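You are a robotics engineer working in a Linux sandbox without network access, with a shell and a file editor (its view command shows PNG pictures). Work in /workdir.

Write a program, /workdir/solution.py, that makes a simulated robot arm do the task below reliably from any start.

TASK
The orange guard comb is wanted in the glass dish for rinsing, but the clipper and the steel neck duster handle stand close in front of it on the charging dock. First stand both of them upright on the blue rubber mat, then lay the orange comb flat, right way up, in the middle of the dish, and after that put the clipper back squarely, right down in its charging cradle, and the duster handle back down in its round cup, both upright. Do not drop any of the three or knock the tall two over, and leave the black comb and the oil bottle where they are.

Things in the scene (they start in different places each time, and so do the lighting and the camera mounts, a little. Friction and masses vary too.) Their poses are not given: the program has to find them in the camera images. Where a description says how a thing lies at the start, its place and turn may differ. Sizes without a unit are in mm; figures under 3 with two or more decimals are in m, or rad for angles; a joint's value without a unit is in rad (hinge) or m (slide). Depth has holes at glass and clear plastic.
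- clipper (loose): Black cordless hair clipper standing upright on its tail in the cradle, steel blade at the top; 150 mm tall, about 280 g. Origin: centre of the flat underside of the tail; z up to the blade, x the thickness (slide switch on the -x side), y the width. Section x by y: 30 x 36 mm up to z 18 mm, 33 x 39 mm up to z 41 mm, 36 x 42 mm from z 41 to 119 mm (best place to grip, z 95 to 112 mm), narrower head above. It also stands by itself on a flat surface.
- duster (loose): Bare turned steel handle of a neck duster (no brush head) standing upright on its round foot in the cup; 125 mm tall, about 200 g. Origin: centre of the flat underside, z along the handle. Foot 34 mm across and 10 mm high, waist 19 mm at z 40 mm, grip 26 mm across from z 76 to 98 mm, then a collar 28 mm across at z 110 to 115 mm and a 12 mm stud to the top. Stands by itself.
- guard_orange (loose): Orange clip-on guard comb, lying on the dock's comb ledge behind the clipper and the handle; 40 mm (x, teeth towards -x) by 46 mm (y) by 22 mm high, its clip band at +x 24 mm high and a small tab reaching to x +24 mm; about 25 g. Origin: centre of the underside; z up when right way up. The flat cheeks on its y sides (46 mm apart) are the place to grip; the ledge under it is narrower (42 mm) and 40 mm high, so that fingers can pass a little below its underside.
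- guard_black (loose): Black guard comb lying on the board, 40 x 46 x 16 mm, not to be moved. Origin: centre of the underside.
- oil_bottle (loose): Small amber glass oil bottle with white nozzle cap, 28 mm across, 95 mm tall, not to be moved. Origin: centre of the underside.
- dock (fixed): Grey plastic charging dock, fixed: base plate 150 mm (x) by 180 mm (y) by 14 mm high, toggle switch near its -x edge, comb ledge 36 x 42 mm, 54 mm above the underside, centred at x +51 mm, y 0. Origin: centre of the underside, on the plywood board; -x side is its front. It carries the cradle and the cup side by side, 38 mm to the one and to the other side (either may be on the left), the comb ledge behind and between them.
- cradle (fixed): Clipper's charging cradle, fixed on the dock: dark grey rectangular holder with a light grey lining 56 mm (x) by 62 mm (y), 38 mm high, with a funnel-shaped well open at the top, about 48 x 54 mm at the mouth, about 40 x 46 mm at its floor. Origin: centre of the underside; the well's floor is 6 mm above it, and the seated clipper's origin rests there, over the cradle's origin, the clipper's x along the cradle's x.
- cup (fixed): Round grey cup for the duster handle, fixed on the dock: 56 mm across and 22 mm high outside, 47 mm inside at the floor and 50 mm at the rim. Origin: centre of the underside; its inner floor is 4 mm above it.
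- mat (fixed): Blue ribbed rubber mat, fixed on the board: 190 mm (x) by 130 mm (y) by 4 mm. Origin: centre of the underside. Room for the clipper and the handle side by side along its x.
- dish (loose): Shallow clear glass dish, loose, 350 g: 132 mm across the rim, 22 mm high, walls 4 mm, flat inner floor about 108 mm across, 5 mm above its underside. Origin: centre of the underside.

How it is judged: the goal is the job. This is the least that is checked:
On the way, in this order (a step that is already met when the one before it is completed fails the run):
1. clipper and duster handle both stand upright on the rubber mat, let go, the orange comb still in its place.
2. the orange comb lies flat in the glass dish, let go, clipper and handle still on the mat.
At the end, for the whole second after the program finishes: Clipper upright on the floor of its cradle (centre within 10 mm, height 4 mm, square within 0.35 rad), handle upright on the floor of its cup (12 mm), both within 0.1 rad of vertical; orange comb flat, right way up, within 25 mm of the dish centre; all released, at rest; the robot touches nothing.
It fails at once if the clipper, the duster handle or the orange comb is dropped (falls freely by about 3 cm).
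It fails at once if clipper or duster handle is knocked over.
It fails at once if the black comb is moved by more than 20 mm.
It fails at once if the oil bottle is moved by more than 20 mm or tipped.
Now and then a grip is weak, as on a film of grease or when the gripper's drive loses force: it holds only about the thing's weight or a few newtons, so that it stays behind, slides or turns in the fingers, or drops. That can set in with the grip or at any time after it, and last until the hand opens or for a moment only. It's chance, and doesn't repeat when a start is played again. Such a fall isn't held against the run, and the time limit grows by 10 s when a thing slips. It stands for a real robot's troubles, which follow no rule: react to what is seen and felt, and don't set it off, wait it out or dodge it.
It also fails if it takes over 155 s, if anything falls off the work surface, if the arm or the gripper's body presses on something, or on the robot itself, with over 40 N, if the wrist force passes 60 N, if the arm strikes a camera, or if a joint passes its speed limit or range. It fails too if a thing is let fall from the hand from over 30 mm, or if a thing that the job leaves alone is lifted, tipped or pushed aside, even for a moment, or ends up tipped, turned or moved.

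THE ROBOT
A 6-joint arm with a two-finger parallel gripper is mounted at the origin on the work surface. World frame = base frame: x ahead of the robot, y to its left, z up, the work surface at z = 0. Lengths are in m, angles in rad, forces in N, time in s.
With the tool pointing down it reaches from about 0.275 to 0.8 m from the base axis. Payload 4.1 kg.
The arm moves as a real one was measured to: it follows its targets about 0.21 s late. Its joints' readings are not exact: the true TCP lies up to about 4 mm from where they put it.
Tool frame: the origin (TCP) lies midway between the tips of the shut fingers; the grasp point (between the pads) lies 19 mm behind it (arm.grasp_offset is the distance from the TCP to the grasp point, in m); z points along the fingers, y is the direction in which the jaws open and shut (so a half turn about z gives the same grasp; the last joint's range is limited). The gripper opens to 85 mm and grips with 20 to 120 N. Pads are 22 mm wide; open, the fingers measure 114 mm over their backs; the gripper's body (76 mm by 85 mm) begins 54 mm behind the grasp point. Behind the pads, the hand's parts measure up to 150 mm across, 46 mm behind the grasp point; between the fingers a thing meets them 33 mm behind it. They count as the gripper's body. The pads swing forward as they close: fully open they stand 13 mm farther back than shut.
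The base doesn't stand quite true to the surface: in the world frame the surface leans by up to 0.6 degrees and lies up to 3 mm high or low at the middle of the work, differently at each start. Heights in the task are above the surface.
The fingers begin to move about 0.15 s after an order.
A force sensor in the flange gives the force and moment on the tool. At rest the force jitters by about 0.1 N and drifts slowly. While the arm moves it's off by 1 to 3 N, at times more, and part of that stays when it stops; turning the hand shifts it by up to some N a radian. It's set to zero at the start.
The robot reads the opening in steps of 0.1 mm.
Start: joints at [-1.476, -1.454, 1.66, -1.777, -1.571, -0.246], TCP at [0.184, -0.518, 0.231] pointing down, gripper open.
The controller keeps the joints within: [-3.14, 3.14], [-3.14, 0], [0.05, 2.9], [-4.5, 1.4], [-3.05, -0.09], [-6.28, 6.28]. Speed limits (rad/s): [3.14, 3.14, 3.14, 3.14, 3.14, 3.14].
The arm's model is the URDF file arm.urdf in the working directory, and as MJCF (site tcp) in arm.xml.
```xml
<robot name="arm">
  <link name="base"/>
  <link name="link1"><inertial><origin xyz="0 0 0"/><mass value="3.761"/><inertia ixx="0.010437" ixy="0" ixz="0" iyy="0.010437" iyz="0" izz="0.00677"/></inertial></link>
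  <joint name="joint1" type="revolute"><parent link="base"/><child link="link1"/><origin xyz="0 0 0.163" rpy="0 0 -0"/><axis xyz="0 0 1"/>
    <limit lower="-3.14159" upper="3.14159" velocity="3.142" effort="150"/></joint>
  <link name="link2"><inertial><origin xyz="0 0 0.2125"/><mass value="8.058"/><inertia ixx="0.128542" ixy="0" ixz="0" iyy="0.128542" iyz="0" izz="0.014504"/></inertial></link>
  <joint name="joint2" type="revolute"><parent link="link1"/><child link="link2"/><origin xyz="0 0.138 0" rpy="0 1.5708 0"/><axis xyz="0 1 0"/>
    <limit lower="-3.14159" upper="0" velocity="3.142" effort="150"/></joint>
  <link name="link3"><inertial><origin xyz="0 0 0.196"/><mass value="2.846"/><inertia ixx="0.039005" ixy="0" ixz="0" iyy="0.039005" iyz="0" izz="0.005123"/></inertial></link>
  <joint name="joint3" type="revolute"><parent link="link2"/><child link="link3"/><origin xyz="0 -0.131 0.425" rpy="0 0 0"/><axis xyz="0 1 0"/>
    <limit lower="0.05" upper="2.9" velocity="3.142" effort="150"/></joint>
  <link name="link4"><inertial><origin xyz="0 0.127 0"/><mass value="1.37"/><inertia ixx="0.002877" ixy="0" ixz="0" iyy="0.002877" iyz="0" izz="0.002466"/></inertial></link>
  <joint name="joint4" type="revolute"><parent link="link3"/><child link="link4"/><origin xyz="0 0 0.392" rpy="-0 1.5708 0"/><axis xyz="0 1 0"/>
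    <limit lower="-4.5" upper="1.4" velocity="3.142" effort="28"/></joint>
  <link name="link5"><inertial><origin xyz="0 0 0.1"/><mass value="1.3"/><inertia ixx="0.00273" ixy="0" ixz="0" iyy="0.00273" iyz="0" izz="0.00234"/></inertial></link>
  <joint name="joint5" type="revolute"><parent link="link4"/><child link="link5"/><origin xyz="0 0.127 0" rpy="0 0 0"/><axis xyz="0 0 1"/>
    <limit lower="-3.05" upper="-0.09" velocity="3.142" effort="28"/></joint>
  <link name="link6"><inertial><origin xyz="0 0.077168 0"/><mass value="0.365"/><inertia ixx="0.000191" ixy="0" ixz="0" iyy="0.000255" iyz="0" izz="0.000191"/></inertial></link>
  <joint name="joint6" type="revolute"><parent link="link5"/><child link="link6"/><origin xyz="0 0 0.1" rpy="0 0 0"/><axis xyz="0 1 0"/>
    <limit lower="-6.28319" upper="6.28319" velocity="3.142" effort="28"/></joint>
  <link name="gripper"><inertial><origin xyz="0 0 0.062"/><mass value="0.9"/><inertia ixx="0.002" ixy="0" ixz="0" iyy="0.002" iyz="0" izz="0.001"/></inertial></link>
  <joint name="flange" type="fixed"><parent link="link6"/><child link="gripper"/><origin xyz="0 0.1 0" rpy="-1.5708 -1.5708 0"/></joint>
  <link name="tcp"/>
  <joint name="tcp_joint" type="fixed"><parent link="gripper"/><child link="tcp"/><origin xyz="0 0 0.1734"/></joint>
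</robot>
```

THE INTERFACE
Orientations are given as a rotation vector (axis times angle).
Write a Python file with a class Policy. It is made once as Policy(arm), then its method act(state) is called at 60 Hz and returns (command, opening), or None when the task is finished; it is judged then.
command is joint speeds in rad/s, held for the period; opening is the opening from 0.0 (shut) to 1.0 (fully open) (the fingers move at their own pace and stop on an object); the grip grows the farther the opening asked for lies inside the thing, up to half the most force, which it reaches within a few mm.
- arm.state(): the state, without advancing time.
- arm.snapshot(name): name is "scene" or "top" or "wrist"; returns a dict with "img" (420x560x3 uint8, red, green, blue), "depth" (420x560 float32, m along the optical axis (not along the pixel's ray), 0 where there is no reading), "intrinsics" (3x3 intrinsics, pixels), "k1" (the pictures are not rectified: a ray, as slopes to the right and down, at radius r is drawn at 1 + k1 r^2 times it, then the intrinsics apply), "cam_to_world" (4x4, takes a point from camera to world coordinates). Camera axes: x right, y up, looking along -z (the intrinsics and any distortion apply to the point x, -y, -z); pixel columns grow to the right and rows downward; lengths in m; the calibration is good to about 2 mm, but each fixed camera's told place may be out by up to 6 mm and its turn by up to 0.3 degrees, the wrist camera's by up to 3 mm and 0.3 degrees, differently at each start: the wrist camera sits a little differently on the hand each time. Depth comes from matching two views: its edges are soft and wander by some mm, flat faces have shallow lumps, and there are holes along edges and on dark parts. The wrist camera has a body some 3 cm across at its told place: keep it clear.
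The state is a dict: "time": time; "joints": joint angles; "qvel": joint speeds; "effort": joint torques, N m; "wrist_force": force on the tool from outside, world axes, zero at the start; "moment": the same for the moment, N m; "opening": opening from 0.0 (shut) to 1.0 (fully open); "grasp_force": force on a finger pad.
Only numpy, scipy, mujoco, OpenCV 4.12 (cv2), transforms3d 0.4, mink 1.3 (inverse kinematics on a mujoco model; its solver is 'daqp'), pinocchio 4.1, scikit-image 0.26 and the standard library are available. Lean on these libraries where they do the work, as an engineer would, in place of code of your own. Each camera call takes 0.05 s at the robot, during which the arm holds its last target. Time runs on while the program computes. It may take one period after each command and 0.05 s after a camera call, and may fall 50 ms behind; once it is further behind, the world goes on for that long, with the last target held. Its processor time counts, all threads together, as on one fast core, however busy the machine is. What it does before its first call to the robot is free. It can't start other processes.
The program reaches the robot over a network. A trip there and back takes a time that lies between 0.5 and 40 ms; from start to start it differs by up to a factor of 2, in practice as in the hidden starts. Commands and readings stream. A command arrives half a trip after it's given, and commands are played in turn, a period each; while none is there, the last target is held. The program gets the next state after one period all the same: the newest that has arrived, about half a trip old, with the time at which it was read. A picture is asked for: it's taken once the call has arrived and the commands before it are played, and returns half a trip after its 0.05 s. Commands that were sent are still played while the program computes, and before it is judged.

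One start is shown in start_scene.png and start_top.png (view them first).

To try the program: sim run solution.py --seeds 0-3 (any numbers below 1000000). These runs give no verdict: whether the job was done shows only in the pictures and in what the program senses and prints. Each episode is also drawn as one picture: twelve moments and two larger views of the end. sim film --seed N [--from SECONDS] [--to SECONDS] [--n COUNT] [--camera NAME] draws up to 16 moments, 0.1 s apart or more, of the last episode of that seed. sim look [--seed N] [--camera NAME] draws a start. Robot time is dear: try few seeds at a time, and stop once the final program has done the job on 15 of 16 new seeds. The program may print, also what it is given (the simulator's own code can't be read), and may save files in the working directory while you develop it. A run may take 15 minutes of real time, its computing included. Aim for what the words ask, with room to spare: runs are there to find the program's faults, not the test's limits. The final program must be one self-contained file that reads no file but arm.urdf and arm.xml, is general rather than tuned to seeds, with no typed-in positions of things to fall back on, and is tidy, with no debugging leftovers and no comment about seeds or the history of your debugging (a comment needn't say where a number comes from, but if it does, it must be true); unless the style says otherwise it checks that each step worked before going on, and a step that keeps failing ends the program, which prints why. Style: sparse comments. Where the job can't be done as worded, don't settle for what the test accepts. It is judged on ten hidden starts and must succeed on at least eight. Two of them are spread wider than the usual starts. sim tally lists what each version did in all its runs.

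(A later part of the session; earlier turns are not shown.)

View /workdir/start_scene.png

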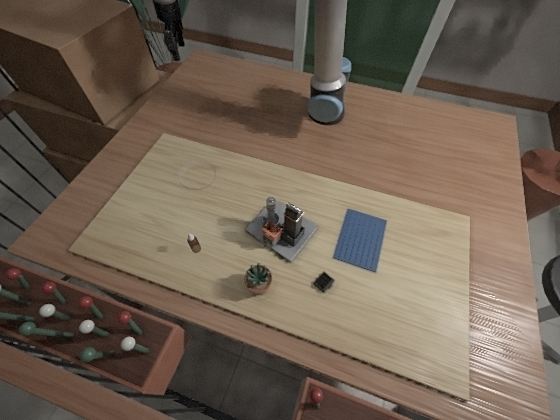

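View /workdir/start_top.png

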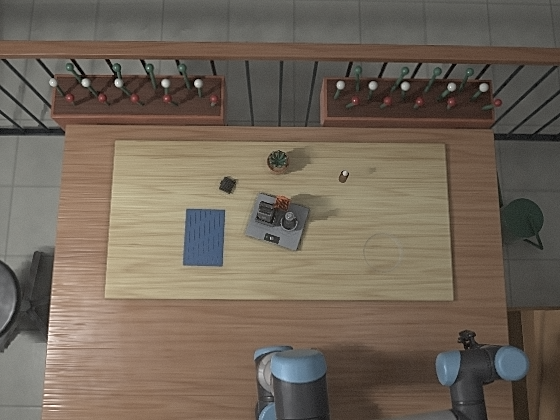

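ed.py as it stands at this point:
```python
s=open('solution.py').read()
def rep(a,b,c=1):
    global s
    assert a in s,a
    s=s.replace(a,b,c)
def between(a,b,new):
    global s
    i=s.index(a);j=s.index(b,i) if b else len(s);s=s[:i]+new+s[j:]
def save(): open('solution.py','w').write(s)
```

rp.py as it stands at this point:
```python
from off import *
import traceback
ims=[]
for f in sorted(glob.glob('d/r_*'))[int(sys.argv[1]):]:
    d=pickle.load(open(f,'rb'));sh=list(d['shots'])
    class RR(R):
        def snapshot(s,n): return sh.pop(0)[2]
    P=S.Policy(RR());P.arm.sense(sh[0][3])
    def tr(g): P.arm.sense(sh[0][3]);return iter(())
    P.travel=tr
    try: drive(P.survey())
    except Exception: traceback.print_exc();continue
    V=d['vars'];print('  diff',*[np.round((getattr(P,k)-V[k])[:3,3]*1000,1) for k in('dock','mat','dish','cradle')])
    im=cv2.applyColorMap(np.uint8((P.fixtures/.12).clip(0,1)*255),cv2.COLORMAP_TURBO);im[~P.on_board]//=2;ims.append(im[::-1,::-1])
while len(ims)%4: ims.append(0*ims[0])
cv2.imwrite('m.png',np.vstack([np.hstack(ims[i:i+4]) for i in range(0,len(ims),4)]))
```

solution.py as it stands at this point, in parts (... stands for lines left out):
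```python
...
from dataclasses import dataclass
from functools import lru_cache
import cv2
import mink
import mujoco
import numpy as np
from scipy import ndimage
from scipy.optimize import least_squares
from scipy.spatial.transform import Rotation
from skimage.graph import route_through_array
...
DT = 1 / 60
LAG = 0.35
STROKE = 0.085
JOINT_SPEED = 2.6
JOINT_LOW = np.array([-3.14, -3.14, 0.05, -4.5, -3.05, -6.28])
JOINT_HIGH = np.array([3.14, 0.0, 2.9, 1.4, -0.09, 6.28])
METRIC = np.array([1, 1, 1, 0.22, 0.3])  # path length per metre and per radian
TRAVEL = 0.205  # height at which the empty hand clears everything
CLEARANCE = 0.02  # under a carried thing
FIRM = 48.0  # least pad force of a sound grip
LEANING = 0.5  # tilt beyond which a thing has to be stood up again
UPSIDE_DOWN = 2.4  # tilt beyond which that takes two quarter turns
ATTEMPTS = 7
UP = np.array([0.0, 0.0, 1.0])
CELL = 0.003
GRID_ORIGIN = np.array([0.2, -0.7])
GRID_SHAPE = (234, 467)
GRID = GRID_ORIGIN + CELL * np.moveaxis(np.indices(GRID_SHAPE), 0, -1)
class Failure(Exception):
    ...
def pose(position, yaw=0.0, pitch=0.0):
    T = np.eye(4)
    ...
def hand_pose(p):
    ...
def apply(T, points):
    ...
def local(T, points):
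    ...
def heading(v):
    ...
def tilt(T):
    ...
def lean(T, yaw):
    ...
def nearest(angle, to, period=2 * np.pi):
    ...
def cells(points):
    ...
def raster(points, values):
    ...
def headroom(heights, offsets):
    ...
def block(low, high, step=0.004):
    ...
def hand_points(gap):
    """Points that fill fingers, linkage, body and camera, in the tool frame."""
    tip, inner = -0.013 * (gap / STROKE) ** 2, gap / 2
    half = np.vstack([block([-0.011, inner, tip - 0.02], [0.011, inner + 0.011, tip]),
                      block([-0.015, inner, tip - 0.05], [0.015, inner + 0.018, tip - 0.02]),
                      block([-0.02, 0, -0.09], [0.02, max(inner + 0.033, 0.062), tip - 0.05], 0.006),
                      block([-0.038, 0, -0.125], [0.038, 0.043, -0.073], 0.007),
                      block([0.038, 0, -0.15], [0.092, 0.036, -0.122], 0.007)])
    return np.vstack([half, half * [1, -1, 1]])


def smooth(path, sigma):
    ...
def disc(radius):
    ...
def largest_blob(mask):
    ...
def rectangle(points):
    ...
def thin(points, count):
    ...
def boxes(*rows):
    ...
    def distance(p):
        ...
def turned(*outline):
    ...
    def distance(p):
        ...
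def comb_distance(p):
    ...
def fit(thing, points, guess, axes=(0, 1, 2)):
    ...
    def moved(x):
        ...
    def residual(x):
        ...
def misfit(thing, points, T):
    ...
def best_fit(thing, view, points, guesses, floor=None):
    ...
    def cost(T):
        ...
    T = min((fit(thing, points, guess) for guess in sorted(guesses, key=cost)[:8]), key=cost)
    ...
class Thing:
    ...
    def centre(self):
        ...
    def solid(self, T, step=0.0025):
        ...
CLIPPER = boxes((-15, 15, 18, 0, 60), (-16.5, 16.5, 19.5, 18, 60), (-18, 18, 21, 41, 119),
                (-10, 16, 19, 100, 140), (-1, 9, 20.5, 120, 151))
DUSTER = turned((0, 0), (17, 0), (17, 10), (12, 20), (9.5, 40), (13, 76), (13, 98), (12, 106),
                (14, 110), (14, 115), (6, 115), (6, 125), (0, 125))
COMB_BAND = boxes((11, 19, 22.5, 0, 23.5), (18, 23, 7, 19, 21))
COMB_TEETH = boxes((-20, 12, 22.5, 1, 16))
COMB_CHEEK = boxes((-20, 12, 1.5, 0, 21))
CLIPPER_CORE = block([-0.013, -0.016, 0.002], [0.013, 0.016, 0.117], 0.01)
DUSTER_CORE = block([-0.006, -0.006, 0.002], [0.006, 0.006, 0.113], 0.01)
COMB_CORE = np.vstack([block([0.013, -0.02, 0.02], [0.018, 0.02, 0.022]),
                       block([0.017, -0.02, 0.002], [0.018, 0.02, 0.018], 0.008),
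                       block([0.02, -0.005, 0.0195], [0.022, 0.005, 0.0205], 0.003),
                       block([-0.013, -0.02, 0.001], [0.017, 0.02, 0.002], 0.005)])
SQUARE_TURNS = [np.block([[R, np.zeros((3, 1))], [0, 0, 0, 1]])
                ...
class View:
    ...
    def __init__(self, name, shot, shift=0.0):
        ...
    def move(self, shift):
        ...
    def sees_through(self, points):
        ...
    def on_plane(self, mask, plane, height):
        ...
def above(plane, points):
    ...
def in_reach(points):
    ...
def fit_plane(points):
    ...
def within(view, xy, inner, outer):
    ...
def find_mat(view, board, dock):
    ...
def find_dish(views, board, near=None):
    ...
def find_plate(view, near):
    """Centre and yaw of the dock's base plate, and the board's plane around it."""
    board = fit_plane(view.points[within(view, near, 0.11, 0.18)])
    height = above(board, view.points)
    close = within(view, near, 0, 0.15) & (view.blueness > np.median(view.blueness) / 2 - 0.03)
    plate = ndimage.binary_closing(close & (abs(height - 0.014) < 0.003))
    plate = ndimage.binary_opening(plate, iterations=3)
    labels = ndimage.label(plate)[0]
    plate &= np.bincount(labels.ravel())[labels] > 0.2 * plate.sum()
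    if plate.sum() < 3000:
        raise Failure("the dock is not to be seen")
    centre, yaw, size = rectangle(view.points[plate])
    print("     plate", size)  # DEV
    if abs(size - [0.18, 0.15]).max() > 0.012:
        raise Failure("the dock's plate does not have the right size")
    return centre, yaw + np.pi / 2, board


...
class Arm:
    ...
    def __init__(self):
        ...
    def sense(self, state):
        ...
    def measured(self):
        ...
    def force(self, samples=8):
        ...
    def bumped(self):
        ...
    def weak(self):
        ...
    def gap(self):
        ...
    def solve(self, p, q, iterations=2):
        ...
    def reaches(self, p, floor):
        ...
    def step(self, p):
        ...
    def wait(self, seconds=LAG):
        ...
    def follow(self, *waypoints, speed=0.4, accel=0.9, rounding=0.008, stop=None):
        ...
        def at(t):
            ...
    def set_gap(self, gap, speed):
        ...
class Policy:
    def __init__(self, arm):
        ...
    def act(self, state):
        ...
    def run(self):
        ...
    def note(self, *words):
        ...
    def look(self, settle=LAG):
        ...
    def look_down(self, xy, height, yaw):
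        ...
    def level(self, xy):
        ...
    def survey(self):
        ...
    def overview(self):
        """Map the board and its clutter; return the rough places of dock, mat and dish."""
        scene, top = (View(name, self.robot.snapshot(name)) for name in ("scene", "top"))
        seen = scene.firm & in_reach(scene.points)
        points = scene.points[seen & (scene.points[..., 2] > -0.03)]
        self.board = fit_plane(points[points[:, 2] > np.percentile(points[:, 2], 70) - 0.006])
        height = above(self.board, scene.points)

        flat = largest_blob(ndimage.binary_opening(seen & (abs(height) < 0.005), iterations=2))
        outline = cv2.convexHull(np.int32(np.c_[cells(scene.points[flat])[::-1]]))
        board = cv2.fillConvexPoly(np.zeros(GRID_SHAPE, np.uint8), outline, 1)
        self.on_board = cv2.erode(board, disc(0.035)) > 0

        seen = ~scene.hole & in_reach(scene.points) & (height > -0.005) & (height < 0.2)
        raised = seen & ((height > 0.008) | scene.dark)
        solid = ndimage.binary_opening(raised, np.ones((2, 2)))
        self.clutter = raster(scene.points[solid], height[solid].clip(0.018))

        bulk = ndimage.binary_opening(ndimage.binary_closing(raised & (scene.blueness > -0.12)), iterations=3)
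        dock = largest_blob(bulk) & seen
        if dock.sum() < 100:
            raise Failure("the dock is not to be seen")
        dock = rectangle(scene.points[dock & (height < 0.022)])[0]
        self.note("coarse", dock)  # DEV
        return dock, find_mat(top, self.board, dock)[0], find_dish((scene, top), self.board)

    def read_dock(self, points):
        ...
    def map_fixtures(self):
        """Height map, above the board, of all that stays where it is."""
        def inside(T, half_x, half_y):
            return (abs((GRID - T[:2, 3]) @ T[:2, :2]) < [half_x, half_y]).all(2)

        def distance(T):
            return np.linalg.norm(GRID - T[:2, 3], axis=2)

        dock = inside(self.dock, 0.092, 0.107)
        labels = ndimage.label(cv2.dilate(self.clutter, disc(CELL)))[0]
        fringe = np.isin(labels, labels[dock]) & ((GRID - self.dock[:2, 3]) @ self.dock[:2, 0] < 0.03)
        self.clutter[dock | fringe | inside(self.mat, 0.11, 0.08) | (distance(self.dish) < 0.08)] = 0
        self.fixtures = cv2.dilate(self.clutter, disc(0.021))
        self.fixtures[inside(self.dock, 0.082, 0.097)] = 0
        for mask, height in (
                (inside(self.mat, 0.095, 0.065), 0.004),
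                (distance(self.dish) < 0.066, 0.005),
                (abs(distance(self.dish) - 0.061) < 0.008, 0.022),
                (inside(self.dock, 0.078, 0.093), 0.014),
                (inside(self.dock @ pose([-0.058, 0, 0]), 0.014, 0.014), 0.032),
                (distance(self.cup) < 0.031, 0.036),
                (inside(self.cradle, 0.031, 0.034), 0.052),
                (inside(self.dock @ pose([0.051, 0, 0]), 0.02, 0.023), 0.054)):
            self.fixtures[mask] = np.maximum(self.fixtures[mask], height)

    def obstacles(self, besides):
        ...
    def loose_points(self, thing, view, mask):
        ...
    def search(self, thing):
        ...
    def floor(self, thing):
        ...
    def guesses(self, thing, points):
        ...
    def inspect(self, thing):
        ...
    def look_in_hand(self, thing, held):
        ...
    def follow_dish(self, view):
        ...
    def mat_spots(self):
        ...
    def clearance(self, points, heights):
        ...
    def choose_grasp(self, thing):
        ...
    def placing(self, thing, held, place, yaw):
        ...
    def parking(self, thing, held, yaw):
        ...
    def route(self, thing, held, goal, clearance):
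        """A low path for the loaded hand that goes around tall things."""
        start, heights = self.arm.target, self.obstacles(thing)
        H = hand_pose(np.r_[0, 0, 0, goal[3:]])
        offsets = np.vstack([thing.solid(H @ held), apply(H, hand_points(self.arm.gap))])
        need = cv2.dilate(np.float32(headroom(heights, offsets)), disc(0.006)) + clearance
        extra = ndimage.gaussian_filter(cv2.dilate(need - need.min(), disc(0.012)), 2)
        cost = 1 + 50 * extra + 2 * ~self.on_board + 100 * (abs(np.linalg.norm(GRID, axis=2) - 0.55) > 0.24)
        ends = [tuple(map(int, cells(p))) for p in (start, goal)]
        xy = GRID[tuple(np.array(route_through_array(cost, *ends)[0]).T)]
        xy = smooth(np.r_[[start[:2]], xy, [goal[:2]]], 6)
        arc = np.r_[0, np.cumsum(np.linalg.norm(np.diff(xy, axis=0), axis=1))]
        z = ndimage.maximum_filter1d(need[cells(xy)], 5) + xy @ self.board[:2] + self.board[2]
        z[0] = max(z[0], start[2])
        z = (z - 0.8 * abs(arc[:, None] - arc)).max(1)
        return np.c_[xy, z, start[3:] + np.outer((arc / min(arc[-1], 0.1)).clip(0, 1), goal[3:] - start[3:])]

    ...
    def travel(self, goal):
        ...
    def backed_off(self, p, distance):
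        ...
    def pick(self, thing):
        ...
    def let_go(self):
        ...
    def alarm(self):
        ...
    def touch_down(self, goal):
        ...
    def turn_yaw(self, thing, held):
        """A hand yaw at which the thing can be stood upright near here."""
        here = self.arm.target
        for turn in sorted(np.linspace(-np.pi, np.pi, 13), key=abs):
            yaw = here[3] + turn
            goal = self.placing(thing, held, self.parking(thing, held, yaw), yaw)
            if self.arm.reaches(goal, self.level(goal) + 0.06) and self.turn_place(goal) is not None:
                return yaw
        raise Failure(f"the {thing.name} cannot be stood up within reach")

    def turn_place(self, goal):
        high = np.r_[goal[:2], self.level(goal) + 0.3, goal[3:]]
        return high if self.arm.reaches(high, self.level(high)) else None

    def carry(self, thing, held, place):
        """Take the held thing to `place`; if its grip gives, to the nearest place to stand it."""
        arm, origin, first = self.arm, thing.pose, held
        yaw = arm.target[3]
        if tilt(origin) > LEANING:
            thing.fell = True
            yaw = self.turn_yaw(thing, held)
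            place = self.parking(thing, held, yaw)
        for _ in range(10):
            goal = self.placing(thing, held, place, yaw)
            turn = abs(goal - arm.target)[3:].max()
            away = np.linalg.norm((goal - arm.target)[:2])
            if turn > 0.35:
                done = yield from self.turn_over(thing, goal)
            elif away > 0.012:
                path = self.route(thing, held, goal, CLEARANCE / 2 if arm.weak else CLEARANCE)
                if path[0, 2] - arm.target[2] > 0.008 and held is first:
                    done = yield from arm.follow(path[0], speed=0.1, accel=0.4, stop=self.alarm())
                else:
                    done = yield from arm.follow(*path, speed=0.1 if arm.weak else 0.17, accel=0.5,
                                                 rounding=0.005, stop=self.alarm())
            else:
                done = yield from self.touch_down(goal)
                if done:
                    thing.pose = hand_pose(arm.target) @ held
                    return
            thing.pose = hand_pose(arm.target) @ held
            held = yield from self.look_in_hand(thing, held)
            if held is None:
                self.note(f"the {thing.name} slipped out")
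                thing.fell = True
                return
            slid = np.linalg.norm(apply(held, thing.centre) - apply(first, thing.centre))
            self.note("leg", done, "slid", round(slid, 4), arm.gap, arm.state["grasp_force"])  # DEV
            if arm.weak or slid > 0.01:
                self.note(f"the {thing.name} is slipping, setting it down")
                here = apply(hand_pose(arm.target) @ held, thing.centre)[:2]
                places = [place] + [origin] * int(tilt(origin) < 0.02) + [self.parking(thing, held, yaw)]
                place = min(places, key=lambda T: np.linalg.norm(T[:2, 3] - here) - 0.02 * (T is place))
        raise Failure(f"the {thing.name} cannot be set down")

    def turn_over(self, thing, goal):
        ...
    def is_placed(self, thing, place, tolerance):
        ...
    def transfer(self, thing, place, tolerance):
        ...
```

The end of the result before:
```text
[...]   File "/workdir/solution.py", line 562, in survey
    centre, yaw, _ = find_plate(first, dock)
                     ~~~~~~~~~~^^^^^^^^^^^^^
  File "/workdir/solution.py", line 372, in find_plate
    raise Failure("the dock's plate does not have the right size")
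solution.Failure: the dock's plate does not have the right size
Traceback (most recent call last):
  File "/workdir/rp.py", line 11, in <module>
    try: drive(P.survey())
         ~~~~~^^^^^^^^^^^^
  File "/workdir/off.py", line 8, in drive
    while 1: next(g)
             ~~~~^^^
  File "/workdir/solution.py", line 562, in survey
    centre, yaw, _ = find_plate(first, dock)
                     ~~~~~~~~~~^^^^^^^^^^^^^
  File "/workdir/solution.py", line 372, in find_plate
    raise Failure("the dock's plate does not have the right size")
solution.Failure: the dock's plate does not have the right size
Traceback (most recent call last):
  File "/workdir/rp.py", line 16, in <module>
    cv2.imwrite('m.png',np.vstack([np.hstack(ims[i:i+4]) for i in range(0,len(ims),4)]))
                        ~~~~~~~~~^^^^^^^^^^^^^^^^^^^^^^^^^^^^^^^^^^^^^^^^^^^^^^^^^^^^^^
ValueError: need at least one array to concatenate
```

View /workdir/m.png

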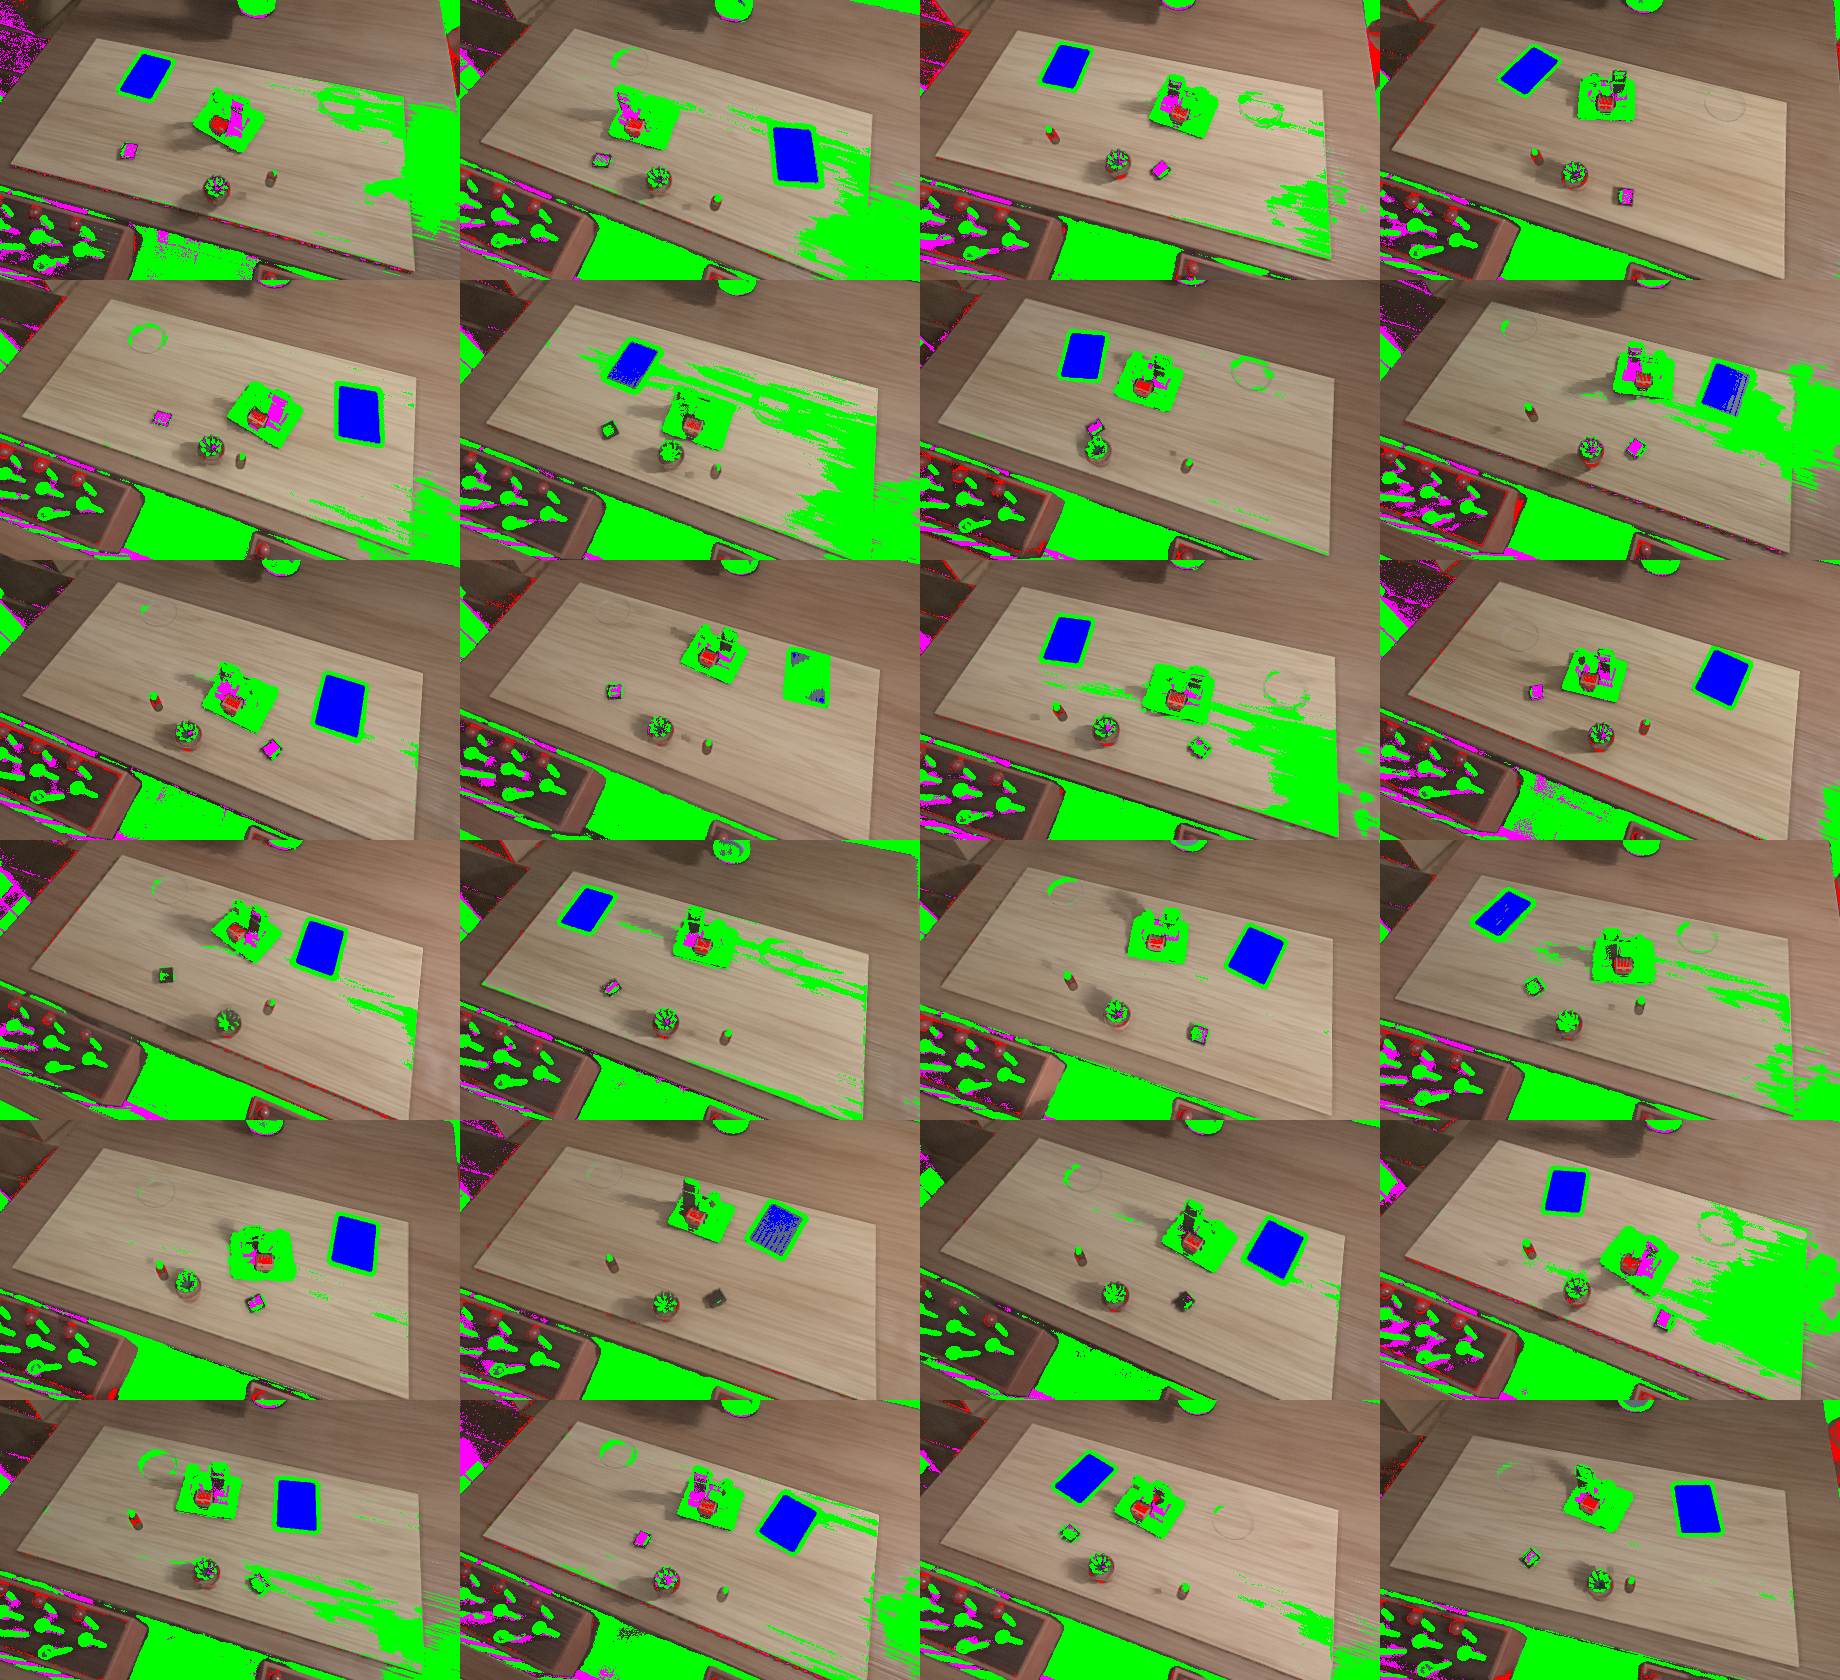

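```bash
cd /workdir; python - <<'E'
import ed
from ed import rep,between,save
between('    close = within(view, near, 0, 0.15)','    if plate.sum()','''    close = within(view, near, 0, 0.16)
    level = close & (abs(height - 0.014) < 0.003)
    plate = level & ndimage.binary_opening(ndimage.binary_closing(level), iterations=3)
    plate &= largest_blob(ndimage.binary_closing(close & (height > 0.011), iterations=2))
    plate &= view.blueness > np.median(view.blueness[plate]) - 0.06
    plate &= ndimage.binary_opening(ndimage.binary_closing(plate), iterations=2)
''')
between('        bulk = ndimage','        self.note("coarse"','''        window = np.float32(disc(0.09))
        cover = cv2.filter2D(np.float32(cv2.dilate(self.clutter, disc(CELL)) > 0), -1, window / window.sum())
        if cover.max() < 0.4:
            raise Failure("the dock is not to be seen")
        dock = GRID[largest_blob(cover > 0.9 * cover.max())].mean(0)
''')
rep('self.note("coarse", dock)','self.note("coarse", dock, cover.max())')
save()
E
sed -i 's/traceback.print_exc()/print(traceback.format_exc()[-100:])/' rp.py; python rp.py 0 | tr -s ' ' | tr '\n' ' ' | sed 's/0.0 coarse/\n/g'
```

View /workdir/m.png

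```text
 
 [ 0.6305 -0.0928] 0.7754252  mat [0.1885 0.1291]  plate [0.1778 0.1491]  plate [0.1782 0.1478]  mat [0.1844 0.1266]  mat [0.1892 0.1301]  7.3 shift [ 0.0019 -0.0002 0. ] dock [ 0.6246 -0.1004 0.0119] -0.33930150342014476 mat [0.4663 0.4172 0.0193] dish [ 0.4265 -0.253 0.0163] [-0.0021 0.006 0.0138]  diff [ 0. -0.2 -0. ] [-0.2 -0.3 0.1] [-0.2 0.5 0. ] [ 0.8 -0.5 -0. ]  
 [0.499 0.1183] 0.73307884  mat [0.1894 0.1296]  plate [0.1775 0.1493]  plate [0.177 0.1491]  mat [0.1894 0.1293]  mat [0.1895 0.1297]  7.0 shift [0.0021 0.0017 0. ] dock [0.485 0.1173 0.0103] 0.31553067680707225 mat [ 0.4963 -0.3471 0.0149] dish [0.455 0.3695 0.0158] [-0.006 -0.0004 0.0135]  diff [-0. 0.1 -0. ] [-0.1 0. 0.1] [ 0.2 0.1 -0. ] [ 1. 0.5 -0. ]  
 [0.4963 0.0663] 0.7237071  mat [0.1906 0.1306]  plate [0.1776 0.1479]  plate [0.1785 0.1488]  mat [0.1894 0.13 ]  mat [0.1894 0.13 ]  7.1 shift [0.0004 0.0001 0. ] dock [0.483 0.0625 0.0069] 0.05740281027167945 mat [ 0.4736 -0.315 0.0102] dish [0.4445 0.299 0.0126] [0.0098 0.0025 0.0023]  diff [ 0. 0.6 -0. ] [ 0.3 -0.2 0.1] [1.2 1.1 0. ] [ 0.2 0.7 -0. ]  
 [0.6022 0.0852] 0.7254426  mat [0.1887 0.1294]  plate [0.1776 0.1488]  plate [0.1778 0.1462]  mat [0.1869 0.1285]  mat [0.1891 0.13 ]  7.2 shift [-0.0004 -0.0002 0. ] dock [0.5932 0.0778 0.0096] -0.29429068546741616 mat [0.4804 0.3028 0.0142] dish [ 0.4516 -0.3396 0.0164] [-0.0079 -0.0015 0.0144]  diff [-0.1 -0.4 -0. ] [-1. -0.9 0.1] [-0.6 0.2 -0. ] [-0.2 -0.4 -0. ]  
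 [ 0.6332 -0.0364] 0.7709129  mat [0.1901 0.1299]  plate [0.1774 0.1483]  plate [0.1774 0.1467]  mat [0.1878 0.1292]  mat [0.1888 0.1298]  7.6 shift [ 0.0017 -0.0014 0. ] dock [ 0.6239 -0.0478 0.0082] -0.28896309828574007 mat [0.5454 0.3653 0.0153] dish [ 0.4996 -0.4116 0.0108] [-0. 0.0072 0.0087]  diff [-0.1 0.1 -0. ] [-0.6 -0.5 -0. ] [ 0.3 0.3 -0. ] [-0.3 0.1 -0. ]  
 [0.4963 0.0663] 0.7237071  mat [0.1906 0.1306]  plate [0.1776 0.1479]  plate [0.1785 0.1488]  mat [0.1894 0.13 ]  mat [0.1894 0.13 ]  7.1 shift [0.0004 0.0001 0. ] dock [0.483 0.0625 0.0069] 0.05740281027167945 mat [ 0.4736 -0.315 0.0102] dish [0.4445 0.299 0.0126] [0.0098 0.0025 0.0023]  diff [ 0. 0.6 -0. ] [ 0.3 -0.2 0.1] [1.5 1.5 0. ] [ 0.2 0.7 -0. ]  
 [ 0.6332 -0.0364] 0.7709129  mat [0.1901 0.1299]  plate [0.1774 0.1483]  plate [0.1774 0.1467]  mat [0.1878 0.1292]  mat [0.1888 0.1298]  7.6 shift [ 0.0017 -0.0014 0. ] dock [ 0.6239 -0.0478 0.0082] -0.28896309828574007 mat [0.5454 0.3653 0.0153] dish [ 0.4996 -0.4116 0.0108] [-0. 0.0072 0.0087]  diff [-0.1 0.1 -0. ] [-0.6 -0.5 -0. ] [-0.4 0.4 -0. ] [-0.3 0.1 -0. ]  
 [0.6022 0.0852] 0.7254426  mat [0.1887 0.1294]  plate [0.1776 0.1488]  plate [0.1778 0.1462]  mat [0.1869 0.1285]  mat [0.1891 0.13 ]  7.2 shift [-0.0004 -0.0002 0. ] dock [0.5932 0.0778 0.0096] -0.29429068546741616 mat [0.4804 0.3028 0.0142] dish [ 0.4516 -0.3396 0.0164] [-0.0079 -0.0015 0.0144]  diff [-0.1 -0.4 -0. ] [-1. -0.9 0.1] [-0.9 -0.2 -0. ] [-0.2 -0.4 -0. ]  
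 [0.5778 0.0511] 0.72162443  mat [0.1902 0.1306]  plate [0.178 0.1478]  plate [0.1772 0.1474]  mat [0.1886 0.1292]  mat [0.1887 0.1293]  7.2 shift [-0.0025 -0.0014 0. ] dock [0.5672 0.0526 0.0087] -0.15153533076410833 mat [ 0.4891 -0.2494 0.0104] dish [0.5326 0.3444 0.0165] [-0.0028 0.0086 0.0099]  diff [ 0.1 0.5 -0. ] [-0.5 -0.1 0.1] [ 1.1 -1.1 0. ] [ 0.1 0.5 -0. ]  
 [0.6458 0.0998] 0.75216943  mat [0.1894 0.1299]  plate [0.1777 0.148 ]  plate [0.1779 0.1467]  mat [0.1892 0.1289]  mat [0.1899 0.1297]  7.4 shift [ 0.0003 -0.0011 0. ] dock [0.6318 0.0974 0.014 ] -0.08685207473410042 mat [0.5111 0.3721 0.0197] dish [ 0.5315 -0.2774 0.0193] [-0.007 0.0018 0.0184]  diff [-0.1 0.4 -0. ] [-0.3 -0.2 0.1] [0. 0.2 0. ] [ 0.1 0.3 -0. ]  
 [0.4963 0.0663] 0.7237071  mat [0.1906 0.1306]  plate [0.1776 0.1479]  plate [0.1785 0.1488]  mat [0.1894 0.13 ]  mat [0.1894 0.13 ]  7.1 shift [0.0004 0.0001 0. ] dock [0.483 0.0625 0.0069] 0.05740281027167945 mat [ 0.4736 -0.315 0.0102] dish [0.4445 0.299 0.0126] [0.0098 0.0025 0.0023]  diff [ 0. 0.6 -0. ] [ 0.3 -0.2 0.1] [1.2 1.1 0. ] [ 0.2 0.7 -0. ]  
 [0.5484 0.0076] 0.74140924  mat [0.185 0.1291]  plate [0.1776 0.1483]  plate [0.178 0.1474]  mat [0.188 0.129]  mat [0.1895 0.1301]  7.1 shift [0.0009 0.0002 0. ] dock [ 0.5384 -0.0032 0.0099] -0.1884621232279018 mat [0.491 0.3126 0.0167] dish [ 0.4511 -0.214 0.0131] [0.0008 0.0086 0.0096]  diff [ 0.7 -0.5 -0. ] [-0.4 -0.2 0.1] [-0.9 0.6 0. ] [ 0.8 -0.5 -0. ]  
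 [ 0.6144 -0.0158] 0.730302  mat [0.1903 0.1307]  plate [0.1767 0.1472]  plate [0.1775 0.1472]  mat [0.1898 0.1305]  mat [0.1886 0.1297]  7.3 shift [ 0.0004 -0.0001 0. ] dock [ 0.5968 -0.0133 0.0118] 0.20127008882555475 mat [0.5171 0.3055 0.0162] dish [ 0.5531 -0.343 0.0176] [-0.0025 -0.001 0.0136]  diff [0.4 0.2 0. ] [-0.2 -0.1 0.1] [ 0.6 0.6 -0. ] [0.4 0.2 0. ]
```

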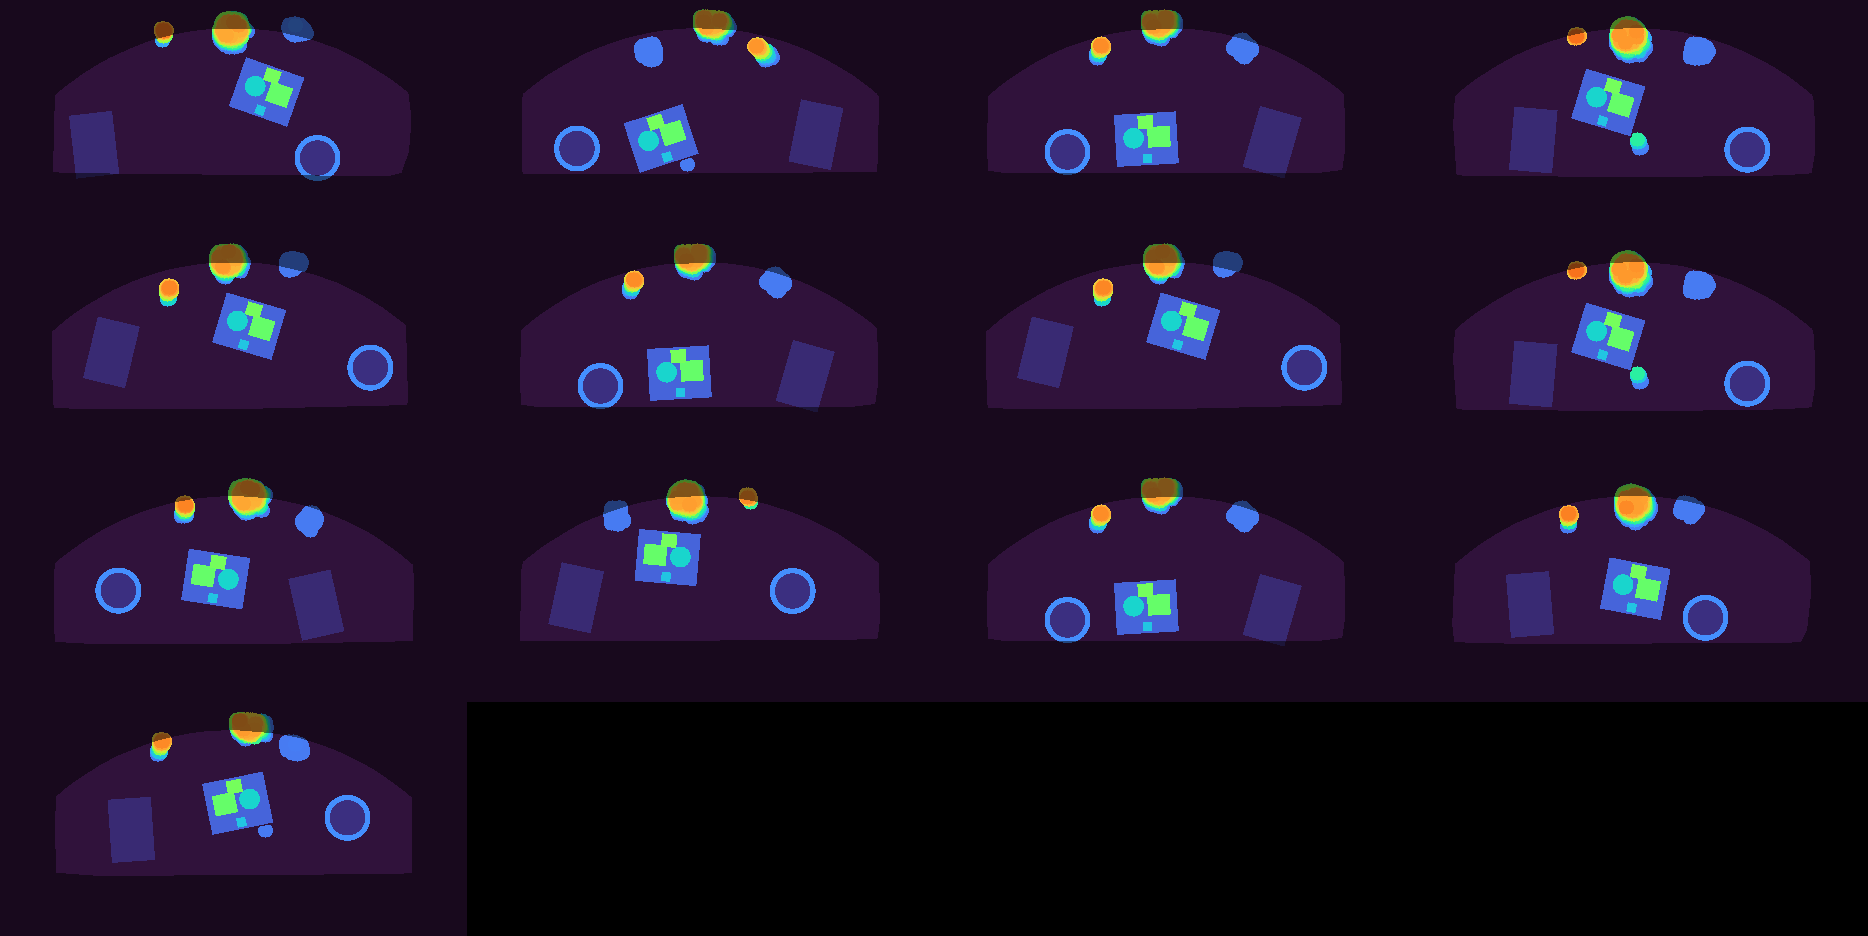

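```bash
cd /workdir; python - <<'E'
import ed
from ed import rep,between,save
rep('''        solid = ndimage.binary_opening(raised''','''        raised &= scene.firm | ~ndimage.binary_dilation(seen & (height > 0.115), iterations=10)
        solid = ndimage.binary_opening(raised''')
between('        dock = inside(self.dock, 0.092','        self.fixtures = cv2','''        self.clutter[inside(self.dock, 0.092, 0.107) | inside(self.mat, 0.11, 0.08)
                     | (distance(self.dish) < 0.08)] = 0
''')
rep('''[0.092, 0.036, -0.122], 0.007)])''','''[0.092, 0.036, -0.122], 0.007),
                      block([-0.04, 0, -0.27], [0.04, 0.04, -0.125], 0.01)])''')
rep('body and camera, in','body, camera and wrist, in')
rep(' and self.turn_place(goal) is not None','')
between('    def turn_place','    def carry','')
between('        for _ in range(10):\n            goal','            else:\n                done = yield from self.touch','''        for leg in range(10):
            goal = self.placing(thing, held, place, yaw)
            clearance, speed = (CLEARANCE / 2, 0.1) if arm.weak else (CLEARANCE, 0.17)
            if abs(goal - arm.target)[3:].max() > 0.35:
                done = yield from self.turn_over(thing, goal)
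            elif leg == 0:
                lifted = self.route(thing, held, goal, clearance)[0]
                done = yield from arm.follow(lifted, speed=0.1, accel=0.4, stop=self.alarm())
            elif np.linalg.norm((goal - arm.target)[:2]) > 0.012:
                path = self.route(thing, held, goal, clearance)
                done = yield from arm.follow(*path, speed=speed, accel=0.5, rounding=0.005, stop=self.alarm())
''')
rep('''        return np.c_[xy, z, start[3:] + np.outer((arc / min(arc[-1], 0.1)).clip(0, 1), goal[3:] - start[3:])]''','''        turned_by = np.outer((arc / np.clip(arc[-1], 1e-6, 0.1)).clip(0, 1), goal[3:] - start[3:])
        return np.c_[xy, z, start[3:] + turned_by]''')
save()
E
python rp.py 3 | grep -c diff; cat > lay.py <<'E'

_Q=Policy
class Policy(_Q):
    def lay(s,th,dx,yaw,pitch):
        arm=s.arm
        yield from s.inspect(th);held=yield from s.pick(th)
        up=arm.target+[0,0,.17,0,0];yield from arm.follow(up,speed=.2)
        xy=(s.dock[:2,3]+s.dish[:2,3])/2+dx;p=np.r_[xy,up[2],yaw,pitch];yield from arm.follow(p)
        p[2]-=above(s.board,th.solid(hand_pose(p)@held)).min()-.012;yield from arm.follow(p,speed=.15);yield from arm.wait(.3)
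        th.pose=hand_pose(p)@held;th.fell=True
        yield from s.let_go()
    def run(s):
        yield from s.survey()
        c=s.clipper;spot=s.mat_spots()[0]
        yield from s.lay(c,np.array(A[:2]),*A[2:])
        yield from s.transfer(c,spot,.018)
        yield from s.transfer(c,s.cradle,.006)
E
(cat solution.py devtail.py; echo "A=[-.02,0,0.2,.6]"; cat lay.py) > dev_a.py;(cat solution.py devtail.py; echo "A=[-.04,0.03,-1.9,.6]"; cat lay.py) > dev_b.py; sim run dev_a.py --seeds 2 > oa & sim run dev_b.py --seeds 4 > ob; wait; cat oa ob
```

View /workdir/m.png

```text
10
seed 2: ran (69.7 s, 1.38 s of it while the program computed)
  peaks (forces smoothed over 0.04 s; joint_speed as a share of its limit): {'wrist_N': 8.1, 'joint_speed': 0.64}
  printed:
       0.0 coarse [ 0.6364 -0.0323] 0.6685179
         mat [0.1901 0.1299]
         plate [0.1779 0.1478]
         plate [0.1775 0.1475]
         mat [0.1877 0.1292]
         mat [0.1888 0.1298]
       7.6 shift [ 0.0018 -0.0014  0.    ] dock [ 0.6241 -0.0481  0.0082] -0.2856617772194501 mat [0.5455 0.3653 0.0153] dish [ 0.4996 -0.4116  0.0108] [-0.0001  0.0073  0.0087]
         fit clipper 3270 0.16 0.16 0.0
      12.2 gripped 0.03534467213114754 58.31785692949779 [-0.4471  0.0923  3.0632]
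         fit clipper 1234 0.18 0.54 1.598
         fit clipper 3438 0.16 0.22 1.642
         fit clipper 8594 0.17 0.21 1.57
         fit clipper 4144 0.17 0.17 1.571
      23.4 check clipper [-0.1838  0.5847  0.0128] 1.571 2.03
      28.1 gripped 0.035212295081967215 59.91206109523773 [ 0.9067 -0.2795  2.352 ]
         fit clipper 3357 0.18 0.18 0.0
      33.1 leg True slid 0.0021 0.035212295081967215 59.927528500556946
      37.0 touch 0.0003333457348243807 5.516851583930727
         fit clipper 5355 0.17 0.17 0.0
      39.9 check clipper [-0.2504  0.5555 -0.0076] 0.0 2.024
      43.1 gripped 0.03494754098360656 60.38001894950867 [-0.3097  0.1009  3.1561]
         fit clipper 6855 0.12 0.12 0.0
      43.9 leg True slid 0.0009 0.03494754098360656 59.942280650138855
         fit clipper 6939 0.12 0.12 0.0
      48.8 leg True slid 0.0004 0.03494754098360656 59.9508261680603
      50.7 touch 0.0003432904431878714 4.821933698188763
         fit clipper 5540 0.17 0.17 0.0
      52.5 check clipper [ 0.0004 -0.0002  0.0004] 0.0 2.038
      52.5 the clipper is in place
         fit clipper 5361 0.17 0.17 0.0
      53.1 check clipper [-0.2504  0.41   -0.0123] 0.0 -1.045
      56.1 gripped 0.035079918032786886 59.59475934505463 [-0.1522  0.3067  3.0854]
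         fit clipper 7165 0.12 0.12 0.0
      58.8 leg True slid 0.0007 0.035079918032786886 59.72718358039856
         fit clipper 4751 0.12 0.12 0.0
      63.5 leg True slid 0.0009 0.035079918032786886 59.74346458911896
      66.4 touch 0.0005100134406780671 5.212284664840172
         fit clipper 3357 0.16 0.16 0.0
      68.2 check clipper [-0.0004 -0.0007  0.0007] 0.0 0.005
      68.2 the clipper is in place
    Done.
    LOG d/r_1799218509.37.pk
seed 2 drawn, picture: /workdir/pics/film_19_2.png
1 run
seed 4: ran (69.29 s, 1.39 s of it while the program computed)
  peaks (forces smoothed over 0.04 s; joint_speed as a share of its limit): {'wrist_N': 23.97, 'joint_speed': 0.69}
  printed:
       0.0 coarse [0.6049 0.0873] 0.6844846
         mat [0.1887 0.1294]
         plate [0.1772 0.1484]
         plate [0.1778 0.1466]
         mat [0.1869 0.1285]
         mat [0.189 0.13 ]
       7.2 shift [-0.0005 -0.0002  0.    ] dock [0.5936 0.0776 0.0096] -0.28949160260406637 mat [0.4803 0.3028 0.0142] dish [ 0.4516 -0.3396  0.0164] [-0.0078 -0.0015  0.0143]
         fit clipper 3012 0.18 0.18 0.0
      11.8 gripped 0.035079918032786886 59.53819513320923 [-0.661   0.5901  2.8502]
         fit clipper 1040 0.17 0.49 1.57
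         fit clipper 4140 0.17 0.21 1.638
         fit clipper 8808 0.17 0.2 1.566
         fit clipper 8376 0.17 0.17 1.568
      24.0 check clipper [-0.0907  0.3998  0.0176] 1.568 -0.185
      28.5 gripped 0.035079918032786886 59.04805178673996 [-13.4156  -1.8089  18.6429]
         fit clipper 10328 0.18 0.18 1.554
      29.2 leg False slid 0.004 0.035079918032786886 59.76065218448639
         fit clipper 10254 0.19 0.19 0.0
      33.9 leg True slid 0.0045 0.035079918032786886 59.94334816932678
      36.6 touch 0.002435771213140814 6.332733568128617
         fit clipper 5257 0.17 0.17 0.0
      39.4 check clipper [-0.078   0.4694 -0.0021] 0.0 -0.204
      42.5 gripped 0.035079918032786886 59.353289008140564 [-1.3091  0.7948  4.9409]
         fit clipper 6513 0.11 0.11 0.0
      43.3 leg True slid 0.001 0.035079918032786886 59.78274464607239
         fit clipper 6648 0.11 0.11 0.0
      46.9 leg True slid 0.0012 0.035079918032786886 59.78990435600281
      48.8 touch 0.001263036218362032 6.340643633507719
         fit clipper 5376 0.17 0.17 0.0
      50.6 check clipper [-0.0016 -0.0002  0.0011] 0.0 -0.2
      50.6 the clipper is in place
         fit clipper 5418 0.18 0.18 0.0
      51.1 check clipper [-0.2286  0.2114 -0.0142] 0.0 -3.107
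      54.2 gripped 0.035079918032786886 59.10931706428528 [-0.3553 -0.0991  3.3746]
         fit clipper 6829 0.12 0.12 0.0
      59.6 leg True slid 0.0011 0.035079918032786886 59.55954730510712
         fit clipper 4446 0.12 0.12 0.0
      63.2 leg True slid 0.0009 0.035079918032786886 59.570521116256714
      66.0 touch 0.0015891845954154882 6.331244717768424
         fit clipper 3079 0.17 0.17 0.0
      67.8 check clipper [0.0001 0.0009 0.0013] 0.0 0.052
      67.8 the clipper is in place
    Done.
    LOG d/r_1799218517.98.pk
seed 4 drawn, picture: /workdir/pics/film_20_4.png
1 run
```

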